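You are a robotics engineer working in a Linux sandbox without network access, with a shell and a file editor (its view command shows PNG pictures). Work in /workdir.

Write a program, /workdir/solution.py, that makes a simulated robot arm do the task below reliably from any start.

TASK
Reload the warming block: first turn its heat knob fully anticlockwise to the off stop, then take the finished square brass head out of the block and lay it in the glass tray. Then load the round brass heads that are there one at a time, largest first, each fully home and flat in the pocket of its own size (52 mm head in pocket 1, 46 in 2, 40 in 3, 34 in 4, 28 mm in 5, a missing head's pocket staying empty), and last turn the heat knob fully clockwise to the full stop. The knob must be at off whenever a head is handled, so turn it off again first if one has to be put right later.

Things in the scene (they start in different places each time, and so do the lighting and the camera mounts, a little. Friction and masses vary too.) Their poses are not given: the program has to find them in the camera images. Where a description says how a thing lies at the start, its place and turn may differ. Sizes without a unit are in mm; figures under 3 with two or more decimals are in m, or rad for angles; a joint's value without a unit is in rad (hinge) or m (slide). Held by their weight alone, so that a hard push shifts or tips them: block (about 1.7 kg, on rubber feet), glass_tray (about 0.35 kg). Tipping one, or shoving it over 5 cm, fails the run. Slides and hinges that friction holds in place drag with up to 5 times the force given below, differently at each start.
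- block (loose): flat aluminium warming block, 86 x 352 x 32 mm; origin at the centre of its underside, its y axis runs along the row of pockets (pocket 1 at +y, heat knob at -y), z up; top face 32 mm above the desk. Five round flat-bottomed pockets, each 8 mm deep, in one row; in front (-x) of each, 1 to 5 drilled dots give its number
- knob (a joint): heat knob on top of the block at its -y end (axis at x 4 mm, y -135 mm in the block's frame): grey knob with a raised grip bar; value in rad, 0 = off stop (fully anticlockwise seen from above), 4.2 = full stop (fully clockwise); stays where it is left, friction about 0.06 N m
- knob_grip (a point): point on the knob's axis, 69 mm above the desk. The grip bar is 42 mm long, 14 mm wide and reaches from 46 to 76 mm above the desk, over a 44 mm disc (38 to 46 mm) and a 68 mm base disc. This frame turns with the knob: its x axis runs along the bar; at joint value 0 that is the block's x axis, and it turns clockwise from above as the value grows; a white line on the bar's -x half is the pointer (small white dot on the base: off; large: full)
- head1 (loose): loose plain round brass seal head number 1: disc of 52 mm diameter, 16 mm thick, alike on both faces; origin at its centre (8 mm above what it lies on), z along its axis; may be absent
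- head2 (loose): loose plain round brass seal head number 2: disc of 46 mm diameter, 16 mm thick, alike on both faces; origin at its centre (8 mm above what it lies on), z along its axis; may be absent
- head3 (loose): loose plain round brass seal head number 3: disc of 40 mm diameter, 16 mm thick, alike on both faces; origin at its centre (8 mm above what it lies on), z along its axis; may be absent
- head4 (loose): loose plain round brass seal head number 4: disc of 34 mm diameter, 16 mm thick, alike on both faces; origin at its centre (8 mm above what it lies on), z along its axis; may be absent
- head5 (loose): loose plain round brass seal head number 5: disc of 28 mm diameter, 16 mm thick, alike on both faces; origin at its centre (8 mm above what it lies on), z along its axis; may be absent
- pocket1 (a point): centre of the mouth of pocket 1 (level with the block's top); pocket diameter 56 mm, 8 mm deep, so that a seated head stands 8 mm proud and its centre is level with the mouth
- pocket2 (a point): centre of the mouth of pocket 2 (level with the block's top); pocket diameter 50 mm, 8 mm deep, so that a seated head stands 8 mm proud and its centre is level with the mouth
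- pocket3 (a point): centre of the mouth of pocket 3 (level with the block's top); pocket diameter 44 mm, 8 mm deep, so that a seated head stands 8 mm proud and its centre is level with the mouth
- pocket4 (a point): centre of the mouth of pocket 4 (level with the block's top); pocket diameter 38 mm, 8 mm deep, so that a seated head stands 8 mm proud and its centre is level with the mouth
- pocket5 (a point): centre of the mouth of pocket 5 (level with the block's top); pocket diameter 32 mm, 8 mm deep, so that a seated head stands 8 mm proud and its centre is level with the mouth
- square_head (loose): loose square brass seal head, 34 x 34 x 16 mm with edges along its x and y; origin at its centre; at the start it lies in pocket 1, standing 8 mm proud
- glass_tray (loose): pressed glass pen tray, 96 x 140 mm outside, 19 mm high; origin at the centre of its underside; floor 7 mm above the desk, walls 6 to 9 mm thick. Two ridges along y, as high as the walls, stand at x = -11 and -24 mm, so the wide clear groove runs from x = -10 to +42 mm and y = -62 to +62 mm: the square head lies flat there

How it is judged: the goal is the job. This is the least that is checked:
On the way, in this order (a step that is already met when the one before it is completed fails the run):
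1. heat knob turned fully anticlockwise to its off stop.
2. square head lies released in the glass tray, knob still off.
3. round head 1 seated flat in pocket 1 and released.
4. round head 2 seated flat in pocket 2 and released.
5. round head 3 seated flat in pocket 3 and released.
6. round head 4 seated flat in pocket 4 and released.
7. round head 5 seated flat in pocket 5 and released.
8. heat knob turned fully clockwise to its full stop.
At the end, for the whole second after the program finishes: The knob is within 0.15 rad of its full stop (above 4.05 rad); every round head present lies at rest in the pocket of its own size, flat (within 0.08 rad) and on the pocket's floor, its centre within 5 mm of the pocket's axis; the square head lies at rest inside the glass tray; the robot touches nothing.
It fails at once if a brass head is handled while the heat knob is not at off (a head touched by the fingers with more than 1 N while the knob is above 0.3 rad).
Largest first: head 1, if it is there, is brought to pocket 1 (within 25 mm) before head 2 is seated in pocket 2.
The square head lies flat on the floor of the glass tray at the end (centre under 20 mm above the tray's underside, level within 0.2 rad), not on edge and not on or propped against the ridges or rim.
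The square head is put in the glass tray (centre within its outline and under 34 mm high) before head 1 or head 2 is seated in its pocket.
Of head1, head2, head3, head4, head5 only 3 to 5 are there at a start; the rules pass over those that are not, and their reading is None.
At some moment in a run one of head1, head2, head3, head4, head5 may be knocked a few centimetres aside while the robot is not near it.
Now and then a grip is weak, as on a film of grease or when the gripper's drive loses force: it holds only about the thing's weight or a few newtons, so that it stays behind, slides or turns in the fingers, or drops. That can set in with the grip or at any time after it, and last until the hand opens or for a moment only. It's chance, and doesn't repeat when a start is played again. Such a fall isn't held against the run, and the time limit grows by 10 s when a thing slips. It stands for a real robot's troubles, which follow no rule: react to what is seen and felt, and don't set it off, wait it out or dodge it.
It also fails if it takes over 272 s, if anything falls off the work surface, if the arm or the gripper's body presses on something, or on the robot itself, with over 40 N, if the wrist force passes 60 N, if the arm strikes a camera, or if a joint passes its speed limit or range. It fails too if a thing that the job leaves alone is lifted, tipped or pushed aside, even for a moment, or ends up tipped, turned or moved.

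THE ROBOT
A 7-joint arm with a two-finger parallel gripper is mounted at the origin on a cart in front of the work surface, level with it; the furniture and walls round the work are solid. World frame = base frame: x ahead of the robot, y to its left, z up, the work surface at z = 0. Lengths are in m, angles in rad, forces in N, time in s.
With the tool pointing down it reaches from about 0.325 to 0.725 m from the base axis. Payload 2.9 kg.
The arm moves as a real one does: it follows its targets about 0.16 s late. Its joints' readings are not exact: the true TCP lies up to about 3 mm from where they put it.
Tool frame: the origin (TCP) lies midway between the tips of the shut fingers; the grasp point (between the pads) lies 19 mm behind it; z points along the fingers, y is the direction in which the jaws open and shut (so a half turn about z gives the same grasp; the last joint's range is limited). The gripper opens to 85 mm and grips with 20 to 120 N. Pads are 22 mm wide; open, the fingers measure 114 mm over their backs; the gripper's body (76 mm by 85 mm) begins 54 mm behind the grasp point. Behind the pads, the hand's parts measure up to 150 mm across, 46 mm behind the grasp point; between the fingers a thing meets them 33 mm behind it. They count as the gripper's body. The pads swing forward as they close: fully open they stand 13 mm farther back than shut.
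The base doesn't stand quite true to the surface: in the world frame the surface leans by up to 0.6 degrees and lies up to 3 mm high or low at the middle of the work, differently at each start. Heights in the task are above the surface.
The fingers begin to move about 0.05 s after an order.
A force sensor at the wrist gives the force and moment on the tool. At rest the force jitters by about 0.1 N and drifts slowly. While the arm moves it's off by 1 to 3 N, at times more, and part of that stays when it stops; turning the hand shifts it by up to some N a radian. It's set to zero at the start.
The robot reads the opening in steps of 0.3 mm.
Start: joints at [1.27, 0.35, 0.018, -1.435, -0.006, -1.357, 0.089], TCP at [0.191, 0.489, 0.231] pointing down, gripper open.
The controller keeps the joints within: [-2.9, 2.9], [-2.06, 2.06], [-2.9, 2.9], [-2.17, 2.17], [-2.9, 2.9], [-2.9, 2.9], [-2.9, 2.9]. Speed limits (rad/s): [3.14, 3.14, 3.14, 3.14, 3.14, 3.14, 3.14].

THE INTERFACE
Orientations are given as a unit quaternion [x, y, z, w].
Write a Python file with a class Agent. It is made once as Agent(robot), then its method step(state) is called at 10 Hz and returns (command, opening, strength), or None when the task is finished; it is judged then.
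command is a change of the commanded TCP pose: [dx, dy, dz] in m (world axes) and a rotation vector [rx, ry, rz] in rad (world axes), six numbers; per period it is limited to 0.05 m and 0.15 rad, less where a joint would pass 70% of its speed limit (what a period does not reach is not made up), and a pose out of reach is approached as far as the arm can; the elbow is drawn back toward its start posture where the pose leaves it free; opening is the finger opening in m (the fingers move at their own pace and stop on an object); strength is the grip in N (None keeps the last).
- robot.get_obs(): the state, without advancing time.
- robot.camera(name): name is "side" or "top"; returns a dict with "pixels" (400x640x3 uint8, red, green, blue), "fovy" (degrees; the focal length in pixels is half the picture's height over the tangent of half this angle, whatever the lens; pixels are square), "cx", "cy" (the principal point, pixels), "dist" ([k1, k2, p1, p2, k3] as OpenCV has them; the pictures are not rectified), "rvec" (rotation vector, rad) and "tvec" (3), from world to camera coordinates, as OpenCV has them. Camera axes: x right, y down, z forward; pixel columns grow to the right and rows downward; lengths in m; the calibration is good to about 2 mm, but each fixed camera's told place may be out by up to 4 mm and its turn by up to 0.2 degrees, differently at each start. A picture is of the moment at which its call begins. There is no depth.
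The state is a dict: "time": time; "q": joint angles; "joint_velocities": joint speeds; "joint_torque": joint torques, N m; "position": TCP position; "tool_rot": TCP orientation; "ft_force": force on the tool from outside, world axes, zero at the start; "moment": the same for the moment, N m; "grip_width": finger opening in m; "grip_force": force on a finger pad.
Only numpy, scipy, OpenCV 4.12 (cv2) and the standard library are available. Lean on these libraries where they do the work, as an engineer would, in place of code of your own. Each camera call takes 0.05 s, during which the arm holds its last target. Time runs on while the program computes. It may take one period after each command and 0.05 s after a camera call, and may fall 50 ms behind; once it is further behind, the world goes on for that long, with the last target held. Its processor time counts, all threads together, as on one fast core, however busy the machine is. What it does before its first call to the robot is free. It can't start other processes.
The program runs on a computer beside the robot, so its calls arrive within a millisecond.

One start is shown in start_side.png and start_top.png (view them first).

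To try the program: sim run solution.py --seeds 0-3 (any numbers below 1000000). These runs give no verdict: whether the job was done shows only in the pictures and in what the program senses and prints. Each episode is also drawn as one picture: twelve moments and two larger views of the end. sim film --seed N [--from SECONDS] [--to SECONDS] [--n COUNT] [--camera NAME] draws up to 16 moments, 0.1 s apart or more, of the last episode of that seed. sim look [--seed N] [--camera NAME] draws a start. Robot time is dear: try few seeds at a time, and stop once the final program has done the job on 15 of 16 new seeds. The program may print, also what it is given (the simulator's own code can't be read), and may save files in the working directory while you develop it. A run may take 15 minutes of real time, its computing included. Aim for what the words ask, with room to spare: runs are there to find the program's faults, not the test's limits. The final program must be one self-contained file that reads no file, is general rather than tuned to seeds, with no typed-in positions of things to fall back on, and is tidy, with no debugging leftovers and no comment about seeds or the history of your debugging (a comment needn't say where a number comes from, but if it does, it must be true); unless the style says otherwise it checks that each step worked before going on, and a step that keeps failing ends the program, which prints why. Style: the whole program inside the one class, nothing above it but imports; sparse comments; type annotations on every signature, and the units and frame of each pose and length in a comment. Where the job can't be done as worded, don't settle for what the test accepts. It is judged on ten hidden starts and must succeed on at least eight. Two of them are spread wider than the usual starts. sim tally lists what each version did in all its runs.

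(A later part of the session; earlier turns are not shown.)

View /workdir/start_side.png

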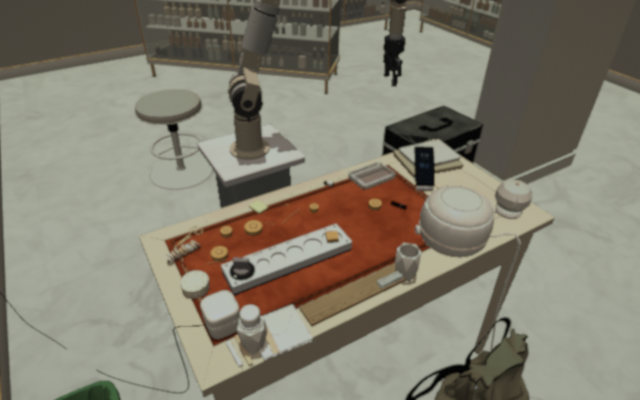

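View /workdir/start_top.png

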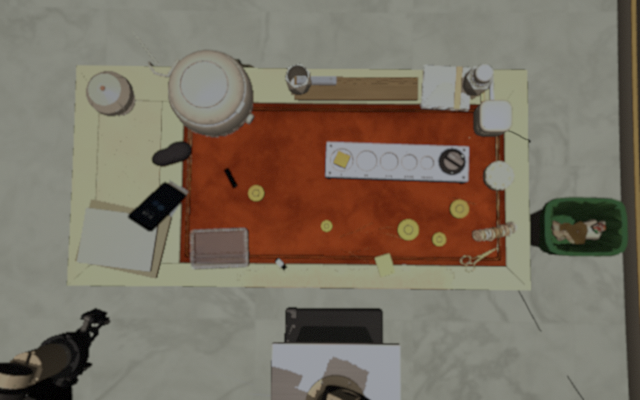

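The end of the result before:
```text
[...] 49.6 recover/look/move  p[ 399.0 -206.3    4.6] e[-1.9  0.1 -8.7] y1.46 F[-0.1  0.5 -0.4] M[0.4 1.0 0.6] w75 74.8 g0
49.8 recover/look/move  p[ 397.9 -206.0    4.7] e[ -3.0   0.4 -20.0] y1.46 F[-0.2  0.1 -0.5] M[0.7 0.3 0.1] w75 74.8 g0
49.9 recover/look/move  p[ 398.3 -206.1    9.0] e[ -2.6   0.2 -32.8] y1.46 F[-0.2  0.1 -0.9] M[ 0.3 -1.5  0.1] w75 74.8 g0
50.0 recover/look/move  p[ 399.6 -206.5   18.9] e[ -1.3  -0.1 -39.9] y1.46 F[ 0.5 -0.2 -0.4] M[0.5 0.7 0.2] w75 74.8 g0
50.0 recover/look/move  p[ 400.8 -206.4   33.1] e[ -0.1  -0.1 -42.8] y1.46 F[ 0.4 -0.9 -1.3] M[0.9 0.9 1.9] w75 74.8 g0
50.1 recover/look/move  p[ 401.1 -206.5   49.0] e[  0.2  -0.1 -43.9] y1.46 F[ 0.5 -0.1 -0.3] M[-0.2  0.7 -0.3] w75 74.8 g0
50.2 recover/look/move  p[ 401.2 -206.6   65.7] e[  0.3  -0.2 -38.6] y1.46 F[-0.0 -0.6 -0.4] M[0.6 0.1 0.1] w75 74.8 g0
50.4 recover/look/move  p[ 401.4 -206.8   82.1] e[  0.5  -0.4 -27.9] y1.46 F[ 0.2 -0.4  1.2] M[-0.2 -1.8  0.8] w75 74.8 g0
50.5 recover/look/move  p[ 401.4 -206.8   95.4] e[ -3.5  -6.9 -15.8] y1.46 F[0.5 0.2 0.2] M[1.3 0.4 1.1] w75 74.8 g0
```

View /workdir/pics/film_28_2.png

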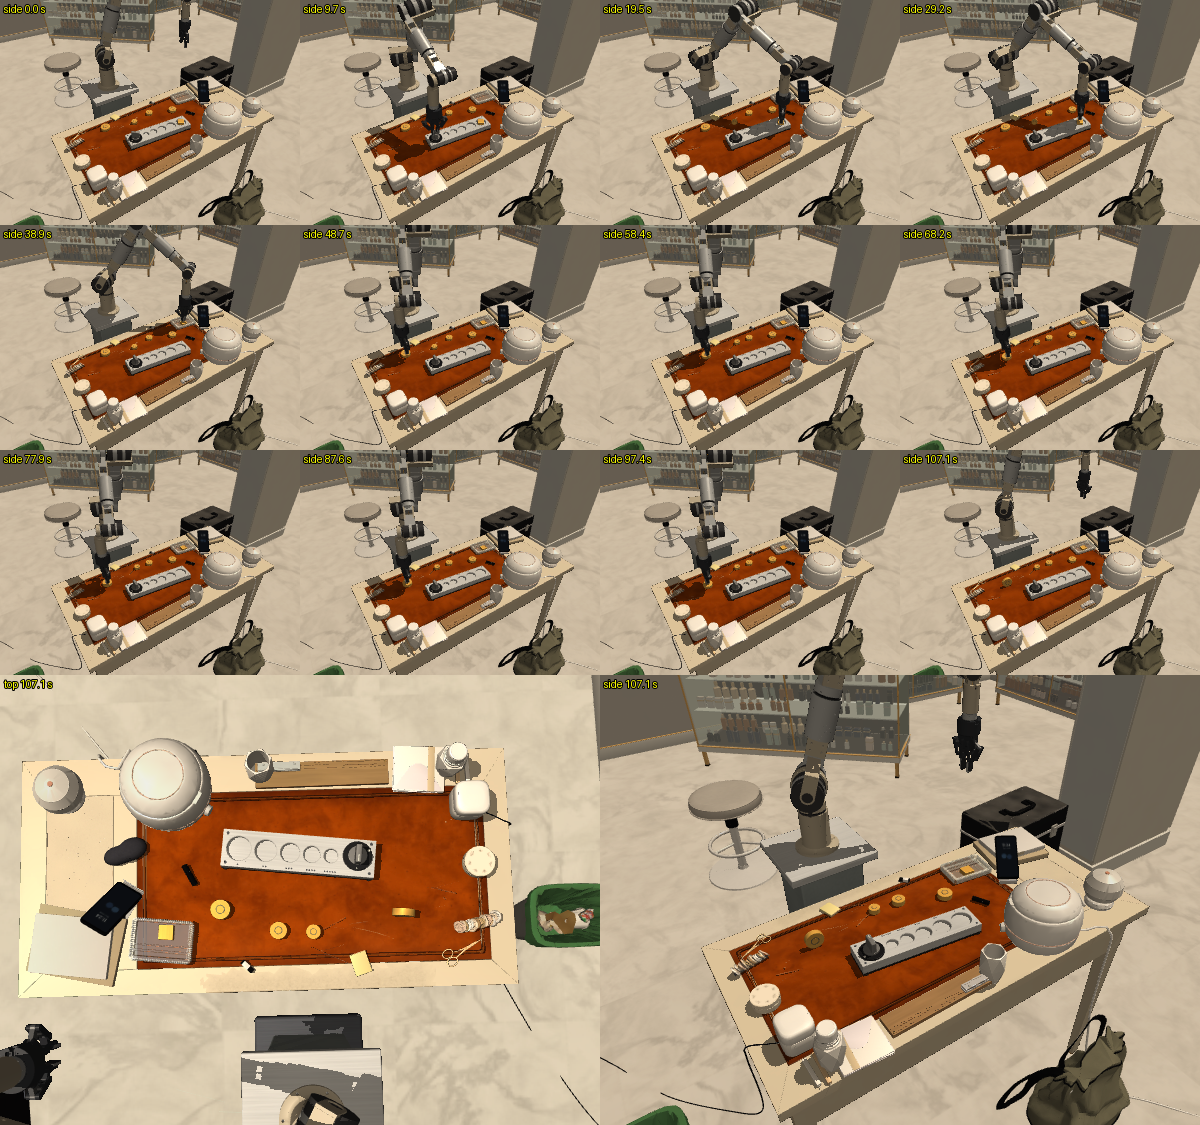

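```bash
cd /workdir; cat > pj.py <<'E'
import pickle,sys,numpy as np,glob
np.set_printoptions(precision=1,suppress=True,linewidth=200,floatmode='fixed')
L=pickle.load(open(glob.glob(f'logs/*{sys.argv[1]}.pkl')[0],'rb'))
for a,b in zip(L,L[1:]):
    t=b['time']
    if float(sys.argv[2])<t<float(sys.argv[3]): print(f'{t:.1f}',b['tag'][-8:],(b['q']-a['q'])*1e3,(b['position']-b['cmd'])*1e3,b['trim']*1e3,b['joint_torque'][:6],round(b['grip_width']*1e3,1))
E
python3 pj.py 6512 44 49.2; echo; python3 pl.py 6512 32 39.5
```

```text
44.0 ick/move [-67.8   2.7 -18.2 -14.5   7.5  16.1 -83.6] [37.2 82.0 19.2] [ 0.8 -2.5 -0.3] [ -2.4 -12.7  -4.5   6.2   0.6   0.9] 0.0
44.1 ick/move [-68.2   2.8 -16.6 -14.3   7.1  15.7 -81.0] [36.2 65.3 17.0] [ 0.8 -2.5 -0.3] [ -2.1 -12.8  -4.3   6.3   0.7   0.9] 0.0
44.2 ick/move [-67.7   2.4 -13.6 -12.6   5.9  14.0 -71.0] [30.2 44.0 14.4] [ 0.8 -2.5 -0.3] [ -0.3 -13.0  -3.3   6.2   0.7   0.9] 0.0
44.4 ick/move [-50.0   1.5 -10.2 -10.7   3.6   9.6 -56.9] [21.3 26.0 11.7] [ 0.8 -2.5 -0.3] [ -0.7 -12.4  -3.3   6.4   0.8   1.0] 0.0
44.5 ick/move [-37.0   0.8  -4.1  -7.9   2.6   8.4 -40.7] [12.1  9.8 14.1] [ 0.8 -2.5 -0.3] [ -1.0 -12.5  -3.3   6.4   0.8   1.0] 0.0
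44.5 ick/move [-24.0   1.6  -1.0  -7.1   1.3   8.2 -24.3] [ 5.9  0.1 21.5] [ 0.8 -2.5 -0.3] [ -1.3 -11.5  -2.0   5.9   0.8   1.0] 0.0
44.6 ick/move [-12.0   6.3   0.8  -9.9   1.2  13.2 -10.8] [ 2.1 -4.0 31.1] [ 0.8 -2.5 -0.3] [ -1.4 -11.1   1.8   5.8   0.8   1.0] 0.0
44.8 ick/move [ -6.6  11.9   6.4 -13.0   2.1  22.6  -5.1] [ 1.3 -4.0 36.9] [ 0.8 -2.5 -0.3] [ -2.3 -11.3   1.0   5.5   0.7   1.0] 0.0
44.9 ick/move [ -5.1  17.7   7.7 -16.3   3.0  31.7  -3.8] [ 1.2 -3.0 39.1] [ 0.8 -2.5 -0.3] [ -2.3 -12.4   0.8   5.6   0.7   1.0] 0.0
45.0 ick/move [ -4.2  20.5   7.7 -16.5   3.6  36.4  -3.6] [ 1.7 -1.9 40.0] [ 0.8 -2.5 -0.3] [ -2.3 -12.8   0.8   5.4   0.7   1.0] 0.0
45.0 ick/move [ -3.5  22.5   8.0 -16.0   4.1  38.3  -3.6] [ 2.5 -0.5 35.1] [ 0.8 -2.5 -0.3] [ -2.3 -13.4   0.7   5.1   0.7   1.0] 0.0
45.1 ick/move [ -5.5  22.9   8.2 -14.5   4.1  36.9  -3.3] [ 2.7  0.3 25.3] [ 0.8 -2.5 -0.3] [ -2.3 -14.8   0.5   5.2   0.7   1.0] 0.0
45.2 k/settle [ -6.6  18.9   7.1 -11.2   2.7  29.8  -2.3] [ 2.3  0.1 13.2] [ 0.8 -2.5 -0.3] [ -2.6 -15.5   0.3   5.0   0.7   0.9] 0.0
45.4 k/settle [-6.6 12.1  6.0 -7.2  1.1 19.2 -0.8] [ 1.8 -0.4  5.4] [ 0.8 -2.5 -0.3] [ -2.3 -16.1   0.4   5.0   0.7   0.9] 0.0
45.5 ch/touch [-5.5  4.8  4.3 -3.5 -0.0  8.8 -0.0] [ 1.4 -1.0  3.3] [ 0.8 -2.5 -0.3] [ -2.3 -15.4   0.5   4.6   0.4   0.9] 0.0
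45.5 ch/touch [-4.4  1.4  3.4 -1.8 -0.0  3.9  0.7] [ 1.2 -1.5  3.1] [ 0.8 -2.5 -0.3] [ -2.3 -14.8   0.6   4.5  -0.4   0.9] 0.0
45.6 ch/touch [-3.5  1.2  3.2 -1.7 -0.0  3.1  1.5] [ 1.1 -1.5  3.1] [ 0.8 -2.5 -0.3] [ -2.4 -14.8   0.6   4.5  -1.3   1.0] 0.0
45.8 ch/touch [-3.0  1.5  3.1 -1.6 -0.6  3.1  1.3] [ 0.9 -1.6  3.0] [ 0.8 -2.5 -0.3] [ -2.5 -14.8   0.5   4.5  -1.9   0.9] 0.0
45.9 ch/touch [-2.6  1.6  2.9 -1.5 -2.7  3.1  1.2] [ 0.7 -2.0  3.0] [ 0.8 -2.5 -0.3] [ -2.3 -14.8   0.6   4.4  -1.9   0.9] 0.0
46.0 ch/touch [-2.3  1.6  2.8 -1.4 -2.0  3.1  1.1] [ 0.6 -2.2  3.0] [ 0.8 -2.5 -0.3] [ -2.4 -14.9   0.6   4.4  -1.8   0.9] 0.0
46.0 ch/touch [-2.1  1.6  2.6 -1.4 -1.6  3.1  1.0] [ 0.5 -2.3  3.0] [ 0.8 -2.5 -0.3] [ -2.4 -14.9   0.6   4.4  -1.8   0.9] 0.0
46.1 ch/touch [-1.9  1.6  2.6 -1.4 -1.4  3.1  0.9] [ 0.5 -2.3  3.0] [ 0.8 -2.5 -0.3] [ -2.4 -14.9   0.6   4.3  -1.9   0.9] 0.0
46.2 ch/touch [-1.9  1.6  2.4 -1.3 -1.2  3.1  0.9] [ 0.5 -2.3  3.0] [ 0.8 -2.5 -0.3] [ -2.4 -15.0   0.6   4.3  -1.9   0.9] 0.0
46.4 ch/touch [-1.8  1.7  2.3 -1.3 -1.1  3.1  0.8] [ 0.5 -2.4  3.0] [ 0.8 -2.5 -0.3] [ -2.4 -15.0   0.6   4.3  -1.9   0.9] 0.0
46.5 ch/touch [-1.8  1.7  2.2 -1.3 -1.0  3.1  0.8] [ 0.5 -2.4  3.0] [ 0.8 -2.5 -0.3] [ -2.4 -15.0   0.6   4.3  -1.8   0.9] 0.0
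46.5 ch/touch [-1.6  1.7  2.2 -1.3 -0.9  3.1  0.7] [ 0.5 -2.3  3.0] [ 0.8 -2.5 -0.3] [ -2.4 -15.1   0.6   4.2  -1.9   1.0] 0.0
46.6 ch/touch [-1.7  1.8  2.1 -1.2 -0.8  3.1  0.7] [ 0.5 -2.3  3.0] [ 0.8 -2.5 -0.3] [ -2.4 -15.1   0.6   4.2  -1.8   0.9] 0.0
46.8 ick/move [-1.5  1.4  1.9 -0.6 -1.0  1.8  0.6] [ 0.5 -2.4 -3.0] [ 0.8 -2.5 -0.3] [ -2.5 -13.4   0.7   3.3  -1.7   1.0] 0.0
46.9 ick/wait [-1.1  0.1  1.5  0.0 -1.1 -0.3  0.9] [ 0.5 -2.4 -3.1] [ 0.8 -2.5 -0.3] [ -2.8 -19.1   0.9   3.3  -1.7   0.9] 0.0
47.0 ick/wait [-0.6 -0.2  0.8  0.3 -2.1 -0.0  1.4] [ 0.7 -2.7 -2.9] [ 0.8 -2.5 -0.3] [ -2.8 -29.0   1.1   4.3  -1.5  -0.6] 5.9
47.0 ick/wait [-2.9 -0.1  0.6 -0.3 -1.7 -4.0  1.1] [-1.1 -3.4 -2.9] [ 0.8 -2.5 -0.3] [ -2.1 -30.9   1.2   4.5  -1.6  -0.1] 20.8
47.1 ick/wait [-4.0  0.2  2.1 -0.4  0.2  1.2  1.1] [-1.3 -4.1 -3.3] [ 0.8 -2.5 -0.3] [ -2.1 -34.9   0.9   4.3  -2.1  -0.5] 35.6
47.2 k/settle [-0.7 -1.0  1.6  0.0 -1.4  0.2  0.9] [-0.8 -4.1 -2.9] [ 0.8 -2.5 -0.3] [ -1.9 -35.8   0.7   4.0  -1.8  -1.1] 50.8
47.4 k/settle [ 1.0 -2.5  1.5  0.0 -1.0 -1.3  0.8] [-0.1 -3.2 -1.9] [ 0.8 -2.5 -0.3] [ -1.6 -35.4   0.7   3.6  -1.8  -0.9] 65.0
47.5 k/settle [ 1.6 -2.2  1.3 -0.4 -1.0 -0.3  0.8] [ 0.6 -2.3 -1.1] [ 0.8 -2.5 -0.3] [ -2.3 -35.0   0.7   4.2  -1.8  -1.0] 65.9
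47.5 k/settle [ 2.2 -1.5  1.5 -0.7 -0.8 -0.5  0.8] [ 1.2 -0.8 -0.6] [ 0.8 -2.5 -0.3] [ -3.6 -35.0   0.3   4.3  -1.9  -0.9] 65.9
47.6 k/settle [-1.9 -0.9  1.0 -0.3 -1.0 -0.4  0.8] [ 1.0 -1.2 -0.3] [ 0.8 -2.5 -0.3] [ -2.3 -35.3   0.8   4.3  -1.8  -0.9] 65.9
47.8 k/settle [-2.0 -0.6  1.2 -0.2 -0.9 -0.0  0.7] [ 0.9 -1.7 -0.2] [ 0.8 -2.5 -0.3] [ -2.4 -35.3   0.7   4.2  -1.9  -0.9] 65.9
47.9 k/settle [-1.8 -0.5  1.2 -0.3 -0.8 -0.1  0.7] [ 0.7 -2.0 -0.1] [ 0.8 -2.5 -0.3] [ -2.4 -35.3   0.7   4.2  -1.9  -0.9] 65.9
48.0 k/settle [-1.5 -0.4  1.2 -0.2 -0.8  0.0  0.7] [ 0.6 -2.2 -0.0] [ 0.8 -2.5 -0.3] [ -2.4 -35.3   0.7   4.3  -1.8  -0.9] 65.9
48.0 k/settle [-1.3 -0.3  1.1 -0.3 -0.8  0.0  0.7] [ 0.5 -2.3 -0.0] [ 0.8 -2.5 -0.3] [ -2.4 -35.3   0.7   4.3  -1.8  -0.9] 65.9
48.1 k/settle [-1.0 -0.3  1.1 -0.2 -0.8 -0.0  0.6] [ 0.5 -2.4 -0.0] [ 0.8 -2.5 -0.3] [ -2.4 -35.3   0.7   4.2  -1.8  -0.8] 65.9
48.2 k/settle [-0.9 -0.3  1.1 -0.3 -0.7 -0.0  0.7] [ 0.4 -2.4 -0.0] [ 0.7 -2.1 -0.3] [ -2.4 -35.3   0.7   4.2  -1.8  -0.8] 65.9
48.4 k/settle [-0.7 -0.3  1.0 -0.3 -0.7  0.1  0.7] [ 0.4 -2.3 -0.0] [ 0.6 -1.8 -0.3] [ -2.3 -35.3   0.8   4.2  -1.8  -0.7] 65.9
48.5 k/settle [-0.4 -0.5  1.0 -0.6 -0.7 -0.0  1.0] [ 0.3 -2.1 -0.0] [ 0.6 -1.5 -0.3] [ -2.4 -35.3   0.7   4.3  -1.8  -0.5] 65.9
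48.5 k/settle [-0.1 -0.5  0.9 -0.8 -0.7 -0.0  1.1] [ 0.2 -1.7 -0.0] [ 0.6 -1.2 -0.3] [ -2.4 -35.2   0.7   4.2  -1.8  -0.4] 65.9
48.6 k/settle [-0.0 -0.5  0.9 -0.7 -0.7  0.0  1.1] [ 0.1 -1.4  0.0] [ 0.6 -1.0 -0.3] [ -2.4 -35.2   0.8   4.2  -1.9  -0.1] 65.9
48.8 ck/lower [-0.1 -0.4  0.8 -0.6 -0.6 -0.0  1.1] [-0.0 -1.1  2.5] [ 0.6 -1.0 -0.3] [ -2.4 -35.2   0.8   4.2  -1.8   0.2] 65.9
48.9 ck/lower [-0.3 -0.2  1.0 -0.8 -0.5  0.0  0.8] [-0.2 -0.7  4.8] [ 0.6 -1.0 -0.3] [ -2.4 -31.8   0.7   4.2  -1.8   1.1] 65.9
49.0 ck/lower [-0.8  0.0  1.1 -1.3 -0.2  4.3  0.4] [ 0.4 -0.9  6.9] [ 0.6 -1.0 -0.3] [ -2.4 -21.6   0.8   4.2  -1.9   0.9] 65.9
49.0 ck/lower [-1.0  0.5  1.3 -1.5 -0.1  5.9  0.1] [ 1.2 -1.2  8.7] [ 0.6 -1.0 -0.3] [ -2.6 -13.5   0.9   3.9  -1.8   0.9] 65.9
49.1 ck/lower [-1.1  4.8  1.4 -1.7 -0.0  6.3  0.0] [ 1.2 -1.1  8.5] [ 0.6 -1.0 -0.3] [ -2.4 -14.8   0.8   4.2  -1.8   1.0] 65.9

32.0 ove_head/pick/wait p[612.5 145.8  31.7] e[ 0.6 -2.4  0.4] y0.93 F[-0.2  0.0 -0.1] M[ 0.5 -2.1  0.5] w0 48.1 g0
32.1 ove_head/pick/wait p[612.4 145.8  31.5] e[ 0.5 -2.3  0.2] y0.93 F[-0.2  0.0 -0.1] M[0.9 1.4 0.1] w0 42.2 g0
32.2 ove_head/pick/wait p[612.1 146.2  31.8] e[ 0.2 -2.0  0.4] y0.93 F[-1.1  1.5  6.9] M[35.6 25.4 -0.6] w0 32.1 g53
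32.4 ove_head/pick/wait p[612.1 146.2  31.8] e[ 0.2 -2.0  0.4] y0.93 F[-0.8  1.0  6.8] M[22.8 19.3  0.1] w0 32.1 g53
32.5 ve_head/carry/move p[612.1 146.2  31.8] e[ 0.2 -2.0 -4.4] y0.93 F[-1.0  0.6  6.6] M[15.0 23.1 -0.1] w0 32.1 g53
32.5 ve_head/carry/move p[612.1 146.2  31.8] e[  0.3  -2.0 -14.0] y0.93 F[-1.5  0.6  7.0] M[16.5 31.6 -1.1] w0 32.1 g53
32.6 ve_head/carry/move p[612.1 146.2  31.8] e[  0.2  -2.0 -23.6] y0.93 F[-0.3  0.5  5.7] M[14.0  3.9 -0.4] w0 32.1 g53
32.8 ve_head/carry/move p[610.0 145.6  33.7] e[ -1.9  -2.5 -31.3] y0.93 F[ 3.6  1.4 -5.6] M[ 38.6 -83.1  -0.6] w0 32.1 g52
32.9 ve_head/carry/move p[608.9 145.1  44.3] e[ -3.0  -3.1 -25.5] y0.93 F[-1.0  0.4 -1.2] M[ 2.6  0.8 -0.4] w0 32.1 g52
33.0 ve_head/carry/move p[610.0 144.7  55.9] e[  1.5  -6.7 -13.9] y0.91 F[-0.5  0.0 -1.2] M[ 0.7 -2.3  0.1] w0 32.1 g52
33.0 ve_head/carry/move p[611.3 145.3  64.0] e[  9.6 -12.6  -5.8] y0.88 F[-0.1  0.0 -0.8] M[ 2.4 -0.6  0.8] w0 32.1 g52
33.1 ve_head/carry/move p[611.5 145.8  68.3] e[ 20.1 -21.8  -1.5] y0.82 F[-0.5 -0.0 -1.6] M[ 4.7  1.6 -0.5] w0 32.1 g52
33.2 ve_head/carry/move p[608.9 146.0  71.4] e[ 31.1 -34.5   1.6] y0.74 F[ 0.4 -2.6 -1.4] M[-15.0  -3.3  -0.3] w0 32.1 g52
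33.4 ve_head/carry/move p[600.2 155.7  71.5] e[ 39.4 -40.9   1.7] y0.65 F[ 1.1  0.4 -1.6] M[ 1.4 -2.8 -0.7] w0 32.1 g52
33.5 ve_head/carry/move p[588.5 167.8  71.6] e[ 44.7 -45.0   1.8] y0.56 F[ 0.1 -0.8 -0.9] M[-1.7 -3.2 -1.4] w0 32.1 g52
33.5 ve_head/carry/move p[573.9 182.5  71.7] e[ 47.2 -46.5   1.9] y0.46 F[-0.7 -0.7 -0.7] M[ 0.1  0.3 -2.1] w0 32.1 g52
33.6 ve_head/carry/move p[557.7 198.9  71.8] e[ 48.0 -46.2   2.0] y0.37 F[-0.5  0.0 -1.6] M[0.5 0.2 0.4] w0 32.1 g52
33.8 ve_head/carry/move p[540.9 215.5  71.9] e[ 48.3 -45.9   2.1] y0.28 F[ 0.2 -0.6 -1.9] M[ 1.7  1.6 -0.9] w0 32.1 g52
33.9 ve_head/carry/move p[523.9 232.3  72.0] e[ 48.3 -45.2   2.2] y0.18 F[-1.5 -0.3 -1.7] M[ 0.8 -1.0 -1.1] w0 32.1 g52
34.0 ve_head/carry/move p[506.6 249.5  72.0] e[ 48.0 -44.2   2.2] y0.09 F[ 0.0 -1.3 -1.5] M[ 1.0  1.8 -0.7] w0 32.1 g52
34.0 ve_head/carry/move p[489.1 267.0  72.0] e[ 44.1 -39.7   2.2] y0.02 F[ 0.3 -0.0 -0.4] M[-0.1  0.8 -1.2] w0 32.1 g52
34.1 ve_head/carry/move p[471.4 284.6  72.1] e[ 36.6 -31.7   2.3] y-0.04 F[-0.2  0.2 -0.3] M[-0.7 -0.1 -0.7] w0 32.1 g52
34.2 ve_head/carry/move p[456.1 299.3  72.0] e[ 28.2 -23.5   2.2] y-0.08 F[ 0.8 -0.6 -1.2] M[ 2.5  1.4 -0.5] w0 32.1 g52
34.4 ve_head/carry/move p[444.3 310.3  72.1] e[ 19.7 -15.8   2.3] y-0.09 F[-1.2  0.5 -0.5] M[ 4.1  4.4 -0.8] w0 32.1 g52
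34.5 move_head/move     p[435.5 318.4  72.0] e[11.0 -7.6 13.9] y-0.09 F[-0.4 -0.1 -1.4] M[4.3 4.1 0.4] w0 32.1 g52
34.5 move_head/move     p[430.5 323.5  71.0] e[ 6.0 -2.5 24.5] y-0.09 F[-0.8  1.1 -1.4] M[ 7.3  3.9 -0.2] w0 32.1 g52
34.6 move_head/move     p[429.5 324.5  67.2] e[ 5.0 -1.5 32.4] y-0.09 F[-0.1  0.1 -0.0] M[ 3.3 -0.1 -0.4] w0 32.1 g52
34.8 move_head/settle   p[428.5 323.6  56.5] e[ 4.0 -2.5 21.7] y-0.09 F[-0.4 -0.5 -1.3] M[-1.5  1.0  0.6] w0 32.1 g52
34.9 move_head/settle   p[426.5 323.7  44.7] e[ 1.9 -2.3  9.9] y-0.09 F[-0.4 -0.5 -1.9] M[-0.4  2.7 -1.1] w0 32.1 g52
35.0 move_head/settle   p[425.2 324.4  38.8] e[ 0.6 -1.6  4.0] y-0.09 F[-0.2 -0.1 -1.8] M[ 0.4  1.1 -0.4] w0 32.1 g52
35.0 move_head/settle   p[424.3 325.0  36.4] e[-0.2 -1.0  1.6] y-0.09 F[-0.4 -0.3 -1.6] M[-0.1 -0.7 -0.6] w0 32.1 g52
35.1 e_head/touch/touch p[424.3 325.0  35.5] e[-0.3 -1.0  1.9] y-0.09 F[-0.3 -0.3 -1.5] M[ 0.0  1.0 -0.1] w0 32.1 g52
35.2 e_head/touch/touch p[424.6 324.4  34.9] e[ 0.1 -1.6  2.5] y-0.09 F[-0.0 -0.1 -1.4] M[ 0.4 -0.6 -0.9] w0 32.1 g52
35.4 e_head/touch/touch p[424.9 324.1  34.3] e[ 0.3 -1.9  3.1] y-0.09 F[ 0.0 -0.2 -1.6] M[1.0 0.6 1.3] w0 32.1 g52
35.5 e_head/touch/touch p[424.9 323.9  33.1] e[ 0.4 -2.1  3.1] y-0.09 F[-0.3 -0.0 -1.4] M[ 0.0  0.5 -0.9] w0 32.1 g52
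35.5 e_head/touch/touch p[425.0 323.7  31.8] e[ 0.4 -2.3  3.0] y-0.09 F[-0.3 -0.1 -1.5] M[ 0.9 -0.1  0.7] w0 32.1 g52
35.6 e_head/touch/touch p[425.0 323.6  30.6] e[ 0.5 -2.4  3.0] y-0.09 F[ 0.1  0.0 -1.3] M[1.1 0.1 0.7] w0 32.1 g52
35.8 e_head/touch/touch p[425.0 323.6  29.4] e[ 0.5 -2.4  3.0] y-0.09 F[ 0.2 -0.1 -1.4] M[ 0.8  0.2 -0.2] w0 32.1 g52
35.9 e_head/touch/touch p[425.0 323.6  28.2] e[ 0.5 -2.4  3.0] y-0.09 F[ 0.2 -0.1 -1.2] M[ 0.1 -0.3 -0.2] w0 32.1 g52
36.0 e_head/touch/touch p[425.0 323.6  27.0] e[ 0.5 -2.4  3.0] y-0.09 F[ 0.1 -0.3 -1.6] M[-0.7  0.4  0.5] w0 32.1 g52
36.0 e_head/touch/touch p[425.0 323.6  25.8] e[ 0.5 -2.4  3.0] y-0.09 F[-0.3 -0.1 -1.4] M[ 0.6 -0.1  0.7] w0 32.1 g52
36.1 e_head/touch/touch p[425.0 323.6  24.6] e[ 0.5 -2.4  3.0] y-0.09 F[-0.3  0.1 -1.5] M[-0.0 -0.6 -1.6] w0 32.1 g52
36.2 e_head/touch/touch p[425.0 323.6  23.4] e[ 0.5 -2.4  3.0] y-0.09 F[-0.1  0.1 -1.4] M[1.8 1.4 0.2] w0 32.1 g52
36.4 e_head/touch/touch p[425.0 323.6  22.2] e[ 0.5 -2.4  3.0] y-0.09 F[-0.3 -0.1 -1.3] M[ 2.8 -0.0  0.3] w0 32.1 g52
36.5 e_head/touch/touch p[425.0 323.7  21.0] e[ 0.5 -2.4  3.0] y-0.09 F[-0.5 -0.3 -1.4] M[ 1.2  0.5 -1.0] w0 32.1 g52
36.5 e_head/touch/touch p[425.0 323.7  19.8] e[ 0.5 -2.4  3.0] y-0.09 F[-0.2 -0.1 -1.2] M[ 0.5  1.9 -0.4] w0 32.1 g52
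36.6 e_head/touch/touch p[425.0 323.6  18.6] e[ 0.5 -2.4  3.0] y-0.09 F[-0.3 -0.4 -1.3] M[0.6 0.4 1.2] w0 32.1 g52
36.8 e_head/touch/touch p[425.0 323.6  17.4] e[ 0.5 -2.4  3.0] y-0.09 F[-0.2 -0.3 -1.2] M[ 1.3 -0.6  0.5] w0 32.1 g52
36.9 e_head/touch/touch p[425.0 323.6  16.2] e[ 0.5 -2.4  3.0] y-0.09 F[ 0.0 -0.0 -1.4] M[1.3 0.3 0.7] w0 32.1 g52
37.0 move_head/wait     p[425.1 323.6  15.8] e[ 0.6 -2.4  0.0] y-0.09 F[-0.5 -0.1  5.5] M[11.3 13.8 -1.2] w0 32.1 g53
37.0 move_head/wait     p[425.3 323.7  15.7] e[ 0.8 -2.4 -0.1] y-0.09 F[-0.8 -0.1  9.5] M[ 9.6 26.7  1.7] w0 32.1 g53
37.1 lease/release/wait p[425.5 323.7  15.7] e[ 1.0 -2.3 -0.1] y-0.09 F[-1.0 -0.4 10.4] M[ 8.0 30.5  1.7] w41 32.1 g53
37.2 lease/release/wait p[425.4 323.8  14.7] e[ 0.8 -2.2 -1.1] y-0.09 F[ 0.0  0.3 -1.2] M[ 3.0 -0.5  0.7] w41 38.0 g0
37.4 lease/release/wait p[425.0 323.6  14.4] e[ 0.4 -2.5 -1.4] y-0.09 F[-0.1  0.5 -0.2] M[ 1.0  0.3 -0.6] w41 41.0 g0
37.5 move_head/move     p[424.9 323.4  14.2] e[ -0.1  -1.5 -12.7] y-0.09 F[-0.4  0.0 -0.1] M[-0.2  1.3  0.2] w41 41.0 g0
37.5 move_head/move     p[424.9 323.2  14.2] e[ -0.7  -0.5 -23.7] y-0.09 F[ 0.6  0.9 -0.9] M[ 6.2 -5.5 -0.4] w41 41.0 g0
37.6 move_head/wait     p[423.4 321.0  19.6] e[ -2.1  -2.7 -18.4] y-0.09 F[0.3 0.0 0.0] M[ 1.5 -0.1 -1.6] w0 41.0 g0
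37.8 move_head/wait     p[423.0 319.3  28.4] e[-2.5 -4.4 -9.6] y-0.09 F[ 0.0 -0.3 -0.1] M[-1.6  0.7  2.0] w0 35.0 g0
37.9 move_head/wait     p[424.4 320.0  34.0] e[-1.2 -3.7 -4.0] y-0.09 F[ 0.3 -0.3  0.6] M[0.9 0.5 0.7] w0 20.2 g0
38.0 move_head/wait     p[424.9 320.4  36.1] e[-0.6 -3.3 -1.9] y-0.09 F[-0.4 -0.2  0.5] M[ 1.0  0.8 -0.5] w0 5.3 g0
38.0 e_head/touch/touch p[425.3 320.8  37.0] e[-0.2 -3.0  0.2] y-0.09 F[-0.2 -0.2  0.1] M[ 0.9 -0.2 -1.5] w0 0.0 g0
38.1 e_head/touch/touch p[425.5 320.9  37.3] e[ 0.0 -2.8  1.7] y-0.09 F[-0.0 -0.2  0.0] M[ 2.4 -1.3 -1.3] w0 0.0 g0
38.2 e_head/touch/touch p[425.6 321.0  37.3] e[ 0.1 -2.7  2.9] y-0.09 F[-0.2 -0.2  0.1] M[ 1.1 -0.8 -0.2] w0 0.0 g0
38.4 e_head/touch/touch p[425.8 321.2  37.2] e[ 0.3 -2.5  4.0] y-0.09 F[-0.3 -0.4  0.1] M[-0.7  1.9 -1.7] w0 0.0 g0
38.5 e_head/touch/touch p[426.8 322.1  37.1] e[ 1.2 -1.7  5.1] y-0.09 F[-0.1 -0.4 -0.1] M[1.0 0.7 1.1] w0 0.0 g0
38.5 e_head/touch/touch p[427.7 322.8  37.1] e[ 2.1 -0.9  6.3] y-0.09 F[-0.2 -0.1 -0.1] M[ 1.4 -0.1  0.5] w0 0.0 g0
38.6 e_head/touch/touch p[428.4 323.5  36.7] e[ 2.9 -0.2  7.1] y-0.09 F[0.0 0.3 0.3] M[ 2.3  0.9 -0.7] w0 0.0 g0
38.8 e_head/touch/touch p[427.7 323.0  34.3] e[ 2.2 -0.8  5.9] y-0.09 F[-0.5  0.1 -0.2] M[ 0.3  2.4 -1.4] w0 0.0 g0
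38.9 e_head/touch/touch p[427.0 322.3  31.9] e[ 1.5 -1.5  4.7] y-0.09 F[-0.2 -0.1 -0.1] M[ 0.2  1.2 -1.0] w0 0.0 g0
39.0 e_head/touch/touch p[426.6 321.9  29.9] e[ 1.1 -1.8  3.9] y-0.09 F[ 0.0 -0.3  0.0] M[-0.4  0.0  0.1] w0 0.0 g0
39.0 e_head/touch/touch p[426.3 321.7  28.3] e[ 0.8 -2.1  3.5] y-0.09 F[-0.2 -0.3  0.1] M[ 1.3  0.6 -1.2] w0 0.0 g0
39.1 e_head/touch/touch p[426.2 321.5  26.9] e[ 0.7 -2.2  3.3] y-0.09 F[-0.0  0.1 -0.2] M[ 0.6  0.7 -0.0] w0 0.0 g0
39.2 e_head/touch/touch p[426.1 321.4  25.5] e[ 0.6 -2.3  3.1] y-0.09 F[-0.3 -0.2  0.0] M[-0.1 -0.5 -0.8] w0 0.0 g0
39.4 e_head/touch/touch p[426.1 321.4  24.3] e[ 0.5 -2.3  3.1] y-0.09 F[-0.1 -0.4  0.0] M[ 0.7  0.7 -0.3] w0 0.0 g0
39.5 e_head/touch/touch p[426.1 321.4  23.0] e[ 0.5 -2.3  3.0] y-0.09 F[ 0.0 -0.4  0.1] M[ 2.4  0.9 -0.4] w0 0.0 g0
```

```bash
cd /workdir; python3 - <<'E'
s=open('solution.py').read()
def rep(a,b,n=1):
    global s
    assert s.count(a)>=1,a
    s=s.replace(a,b)
def between(a,b,new):
    global s
    i=s.index(a); j=s.index(b,i); s=s[:i]+new+s[j:]
rep("[0.191, 0.489, 0.231]","[0.1907, 0.4891, 0.2313]")
rep("        self.trim = np.zeros(3)  # m, arm frame: added to the command to cancel a lasting error\n","")
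rep("self.pos + self.trim","self.pos")
between("    def recover(","    def turn_knob",'''    def recover(self) -> Motion:
        self.pos = self.tcp()
        holding, self.holding = self.holding, None
        try:
            if holding and self.state["grip_width"] > holding - 0.003:
                yield from self.rise(0.002)
                yield from self.touch(-0.01, speed=0.02)
            if self.opening < self.state["grip_width"] - 0.002:
                yield from self.release()
            yield from self.rise(0.004)
            yield from self.look()
        except self.Retry as reason:
            raise RuntimeError(f"can't get clear: {reason}") from reason

''')
rep('''            yield from self.move([*spot, rest + 0.02], speed=0.15)
            yield from self.settle(0.0015)
            yield from self.touch(rest - 0.012)
''','''            yield from self.move([*spot, rest + 0.02], speed=0.15)
            yield from self.touch(rest - 0.012, gate=(rest + 0.016, 0.002))
''')
rep('''        yield from self.move([*left[:2], level + floor + self.THICK + 0.016], speed=0.12)
        self.opening = 0.0
        yield from self.wait(0.4)
''','''        yield from self.rise(0.002)
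        yield from self.move([*left[:2], level + floor + self.THICK + 0.013], speed=0.06)
        yield from self.settle(0.003, axes=[2])
        self.opening = 0.0
        yield from self.wait(0.2)
''')
rep('''        self.home.add(number)
        yield from self.look()''','''        self.home.add(number)
        yield from self.rise(0.001)
        yield from self.look()''')
rep('''        yield from self.settle(0.002)
        top = yield from self.touch(level + head["top"] - 0.011)
''','''        top = yield from self.touch(level + head["top"] - 0.011)
''')
between('''        yield from self.move([*spot, top + 0.003]''','''        height = top - self.BITE''','''        yield from self.rise(0.001)
        self.opening = size + 0.018
        yield from self.wait(0.4)
        yield from self.settle(0.002)
''')
rep('''        yield from self.move([*start, height], speed=0.12)
''','''        yield from self.rise(0.005)
        yield from self.move([*start, height], speed=0.15)
''')
between('''        yield from self.move([*spot, rim + 0.006]''','''            if height < rim''','''        yield from self.move([*spot, rim + 0.009], speed=0.12)
        stride, last = 0.0025, np.zeros(2)
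        for hop in range(7):
            height, zero = yield from self.touch(rest - 0.008, gate=(rim + 0.004, 0.0007))
''')
rep('''            if height < rim - 0.004:
''','''            if height < rim - 0.004 or hop == 6:
''')
between('''            yield from self.move([*self.pos[:2], height + 0.004]''','''    # ---------------------------------------------------------------- motion''','''            yield from self.rise(0.001)
            yield from self.move([*spot, height + 0.008], speed=0.04)
            yield from self.wait(0.2)

''')
rep("top = yield from self.touch(","top, _ = yield from self.touch(")
between("    def settle(","    def look(",'''    def settle(self, tolerance: float, axes: list[int] | None = None) -> Motion:
        """Wait until the TCP stays within tolerance (m) of its goal, by default in x and y."""
        axes = axes or [0, 1]
        close = 0
        for period in range(40):
            error = (self.pos - self.tcp())[axes]
            close = close + 1 if np.linalg.norm(error) < tolerance else 0
            if close >= 2:
                return
            if period == 25 and np.linalg.norm(error) > 0.004:  # part of a command was dropped
                self.sent[axes] -= error
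            yield from self.tick()
        if np.linalg.norm(error) > 0.004:
            raise self.Retry("the arm doesn't reach its goal")

    def rise(self, distance: float) -> Motion:
        """Come up by distance (m), gently: the joints break free one by one and would jerk the hand aside."""
        start = self.tcp()[2]
        self.pos[2] = start + 0.002
        for _ in range(25):
            self.pos[2] = min(self.pos[2] + 0.0015, start + distance + 0.004)
            yield from self.tick()
            if self.tcp()[2] > start + distance:
                return

    def lower(self, height: float, speed: float) -> Motion:
        """Go down to height (m, arm frame), where nothing should be in the way."""
        zero = self.wrench()[2]
        for _ in range(40):
            self.pos[2] = max(height, self.pos[2] - speed * self.DT)
            yield from self.tick()
            if self.wrench()[2] - zero > 5:
                raise self.Retry("a finger landed on something")
            if self.pos[2] == height and self.tcp()[2] < height + 0.002:
                return

    def touch(self, lowest: float, speed: float = 0.012, gate: tuple[float, float] = (0.0, 1.0)) -> Motion:
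        """Go down until something is felt; returns the TCP's height there and the wrench felt before.

        Heights are in m, arm frame. gate is a height and a side error (m) that must be met in passing it.
        """
        free = [self.wrench()]
        held_up = 0
        while self.wrench()[2] - np.median(free[-10:], axis=0)[2] < 2.5:
            tcp = self.tcp()
            if tcp[2] < lowest or self.pos[2] < lowest - 0.01:
                raise self.Retry("nothing was felt where it should be")
            free.append(self.wrench())
            astray = abs(self.pos[2] - gate[0]) < 0.002 and np.linalg.norm(tcp[:2] - self.pos[:2]) > gate[1]
            held_up += astray
            self.pos[2] -= (0.001 if astray and held_up < 20 else speed) * self.DT
            yield from self.tick()
        self.pos[2] = self.tcp()[2]
        return float(self.pos[2]), np.mean(free[-7:-1] or free, axis=0)

    def release(self) -> Motion:
        self.holding = None
        self.opening = min(self.state["grip_width"] + 0.014, 0.085)
        yield from self.wait(0.3)

''')
rep("radius - 0.011) - 0.011, 0))","radius - 0.012) - 0.012, 0))")
open('solution.py','w').write(s)
E
sed -i "s/,trim=s.trim.copy()//; s/,'trim',(s.trim\*1e3).round(1)//" dbg_tail.py; sed -i "s/,b\['trim'\]\*1e3//" pj.py
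cat solution.py dbg_tail.py > dbg.py; sim run dbg.py --seeds 2
python3 - <<'E'
import pickle,glob,cv2,numpy as np
from solution import Agent
P=pickle.load(open(glob.glob('/workdir/logs/*6512.pics')[0],'rb'))
class R:
    def camera(s,n): return s.c
r=R(); r.c=P[0][1]; v=Agent(r); v.survey(); r.c=P[-1][1]; v.shoot()
im=v.rectify(np.array([.46,-.2,0]),.016,(.08,.08),.0005); red,green,blue=np.moveaxis(im,-1,0)
mask = (green - blue > 0.13) & (blue < 0.45 * green) & (green > 0.36 * red)
cv2.imwrite('/workdir/m.png',np.hstack([im[...,::-1]**.45*220,np.dstack([mask*255]*3)]).clip(0,255).astype(np.uint8))
E
```

View /workdir/m.png

```text
seed 2: ran (100.07 s, 0.92 s of it while the program computed)
  peaks (forces smoothed over 0.04 s; joint_speed as a share of its limit): {'wrist_N': 15.49, 'joint_speed': 0.4}
  printed:
    0.0 blk [ 602.7   16.6 -117.2] k2.20 0:[619 153] 1:[ 403 -204] 2:[481 201] 3:[429  68] 4:[451 -46]
    14.0 blk [ 603.    16.6 -115. ] k-0.04 0:[619 153] 1:[ 403 -204] 2:[481 201] 3:[428  68] 4:[451 -46]
    33.8 blk [ 603.    16.6 -115. ] 0:home[16.1 -8.9] 1:[ 403 -204] 2:[481 201] 3:[429  68] 4:[451 -46]
    40.5 s, moving head 1: the fingers closed to 49 mm
    44.6 blk [ 603.    16.7 -115.1] 0:home[16.1 -8.9] 1:[ 403 -204] 2:[481 201] 3:[428  68] 4:[451 -46]
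    51.4 s, moving head 1: the fingers closed to 49 mm
    55.5 blk [ 603.    16.6 -115.2] 0:home[16.2 -9. ] 1:[ 403 -204] 2:[481 201] 3:[429  68] 4:[423 -12]
    62.3 s, moving head 1: the fingers closed to 49 mm
    66.4 blk [ 603.    16.6 -115.1] 0:home[16.2 -8.9] 1:[ 402 -204] 2:[481 201] 3:[429  68] 4:[423 -12]
    73.1 s, moving head 1: the fingers closed to 49 mm
    77.0 blk [ 603.1   16.6 -114.9] 0:home[16.1 -8.9] 1:[ 402 -204] 2:[481 201] 3:[428  68] 4:[423 -12]
    83.8 s, moving head 1: the fingers closed to 49 mm
    88.0 blk [ 603.1   16.6 -115. ] 0:home[16.2 -8.9] 1:[ 401 -204] 2:[481 201] 3:[429  68] 4:[423 -12]
    94.8 s, moving head 1: the fingers closed to 49 mm
    98.7 blk [ 603.    16.6 -115.2] 0:home[16.2 -8.9] 1:[ 401 -204] 2:[481 201] 3:[429  68] 4:[423 -12]
    Stopped: moving head 1 keeps failing: the fingers closed to 49 mm
    log 1799226525558546300 warp [-2.5 -0.3  0.5 -0.7 -0.3  0.4]
seed 2 drawn, picture: /workdir/pics/film_29_2.png
1 run
```

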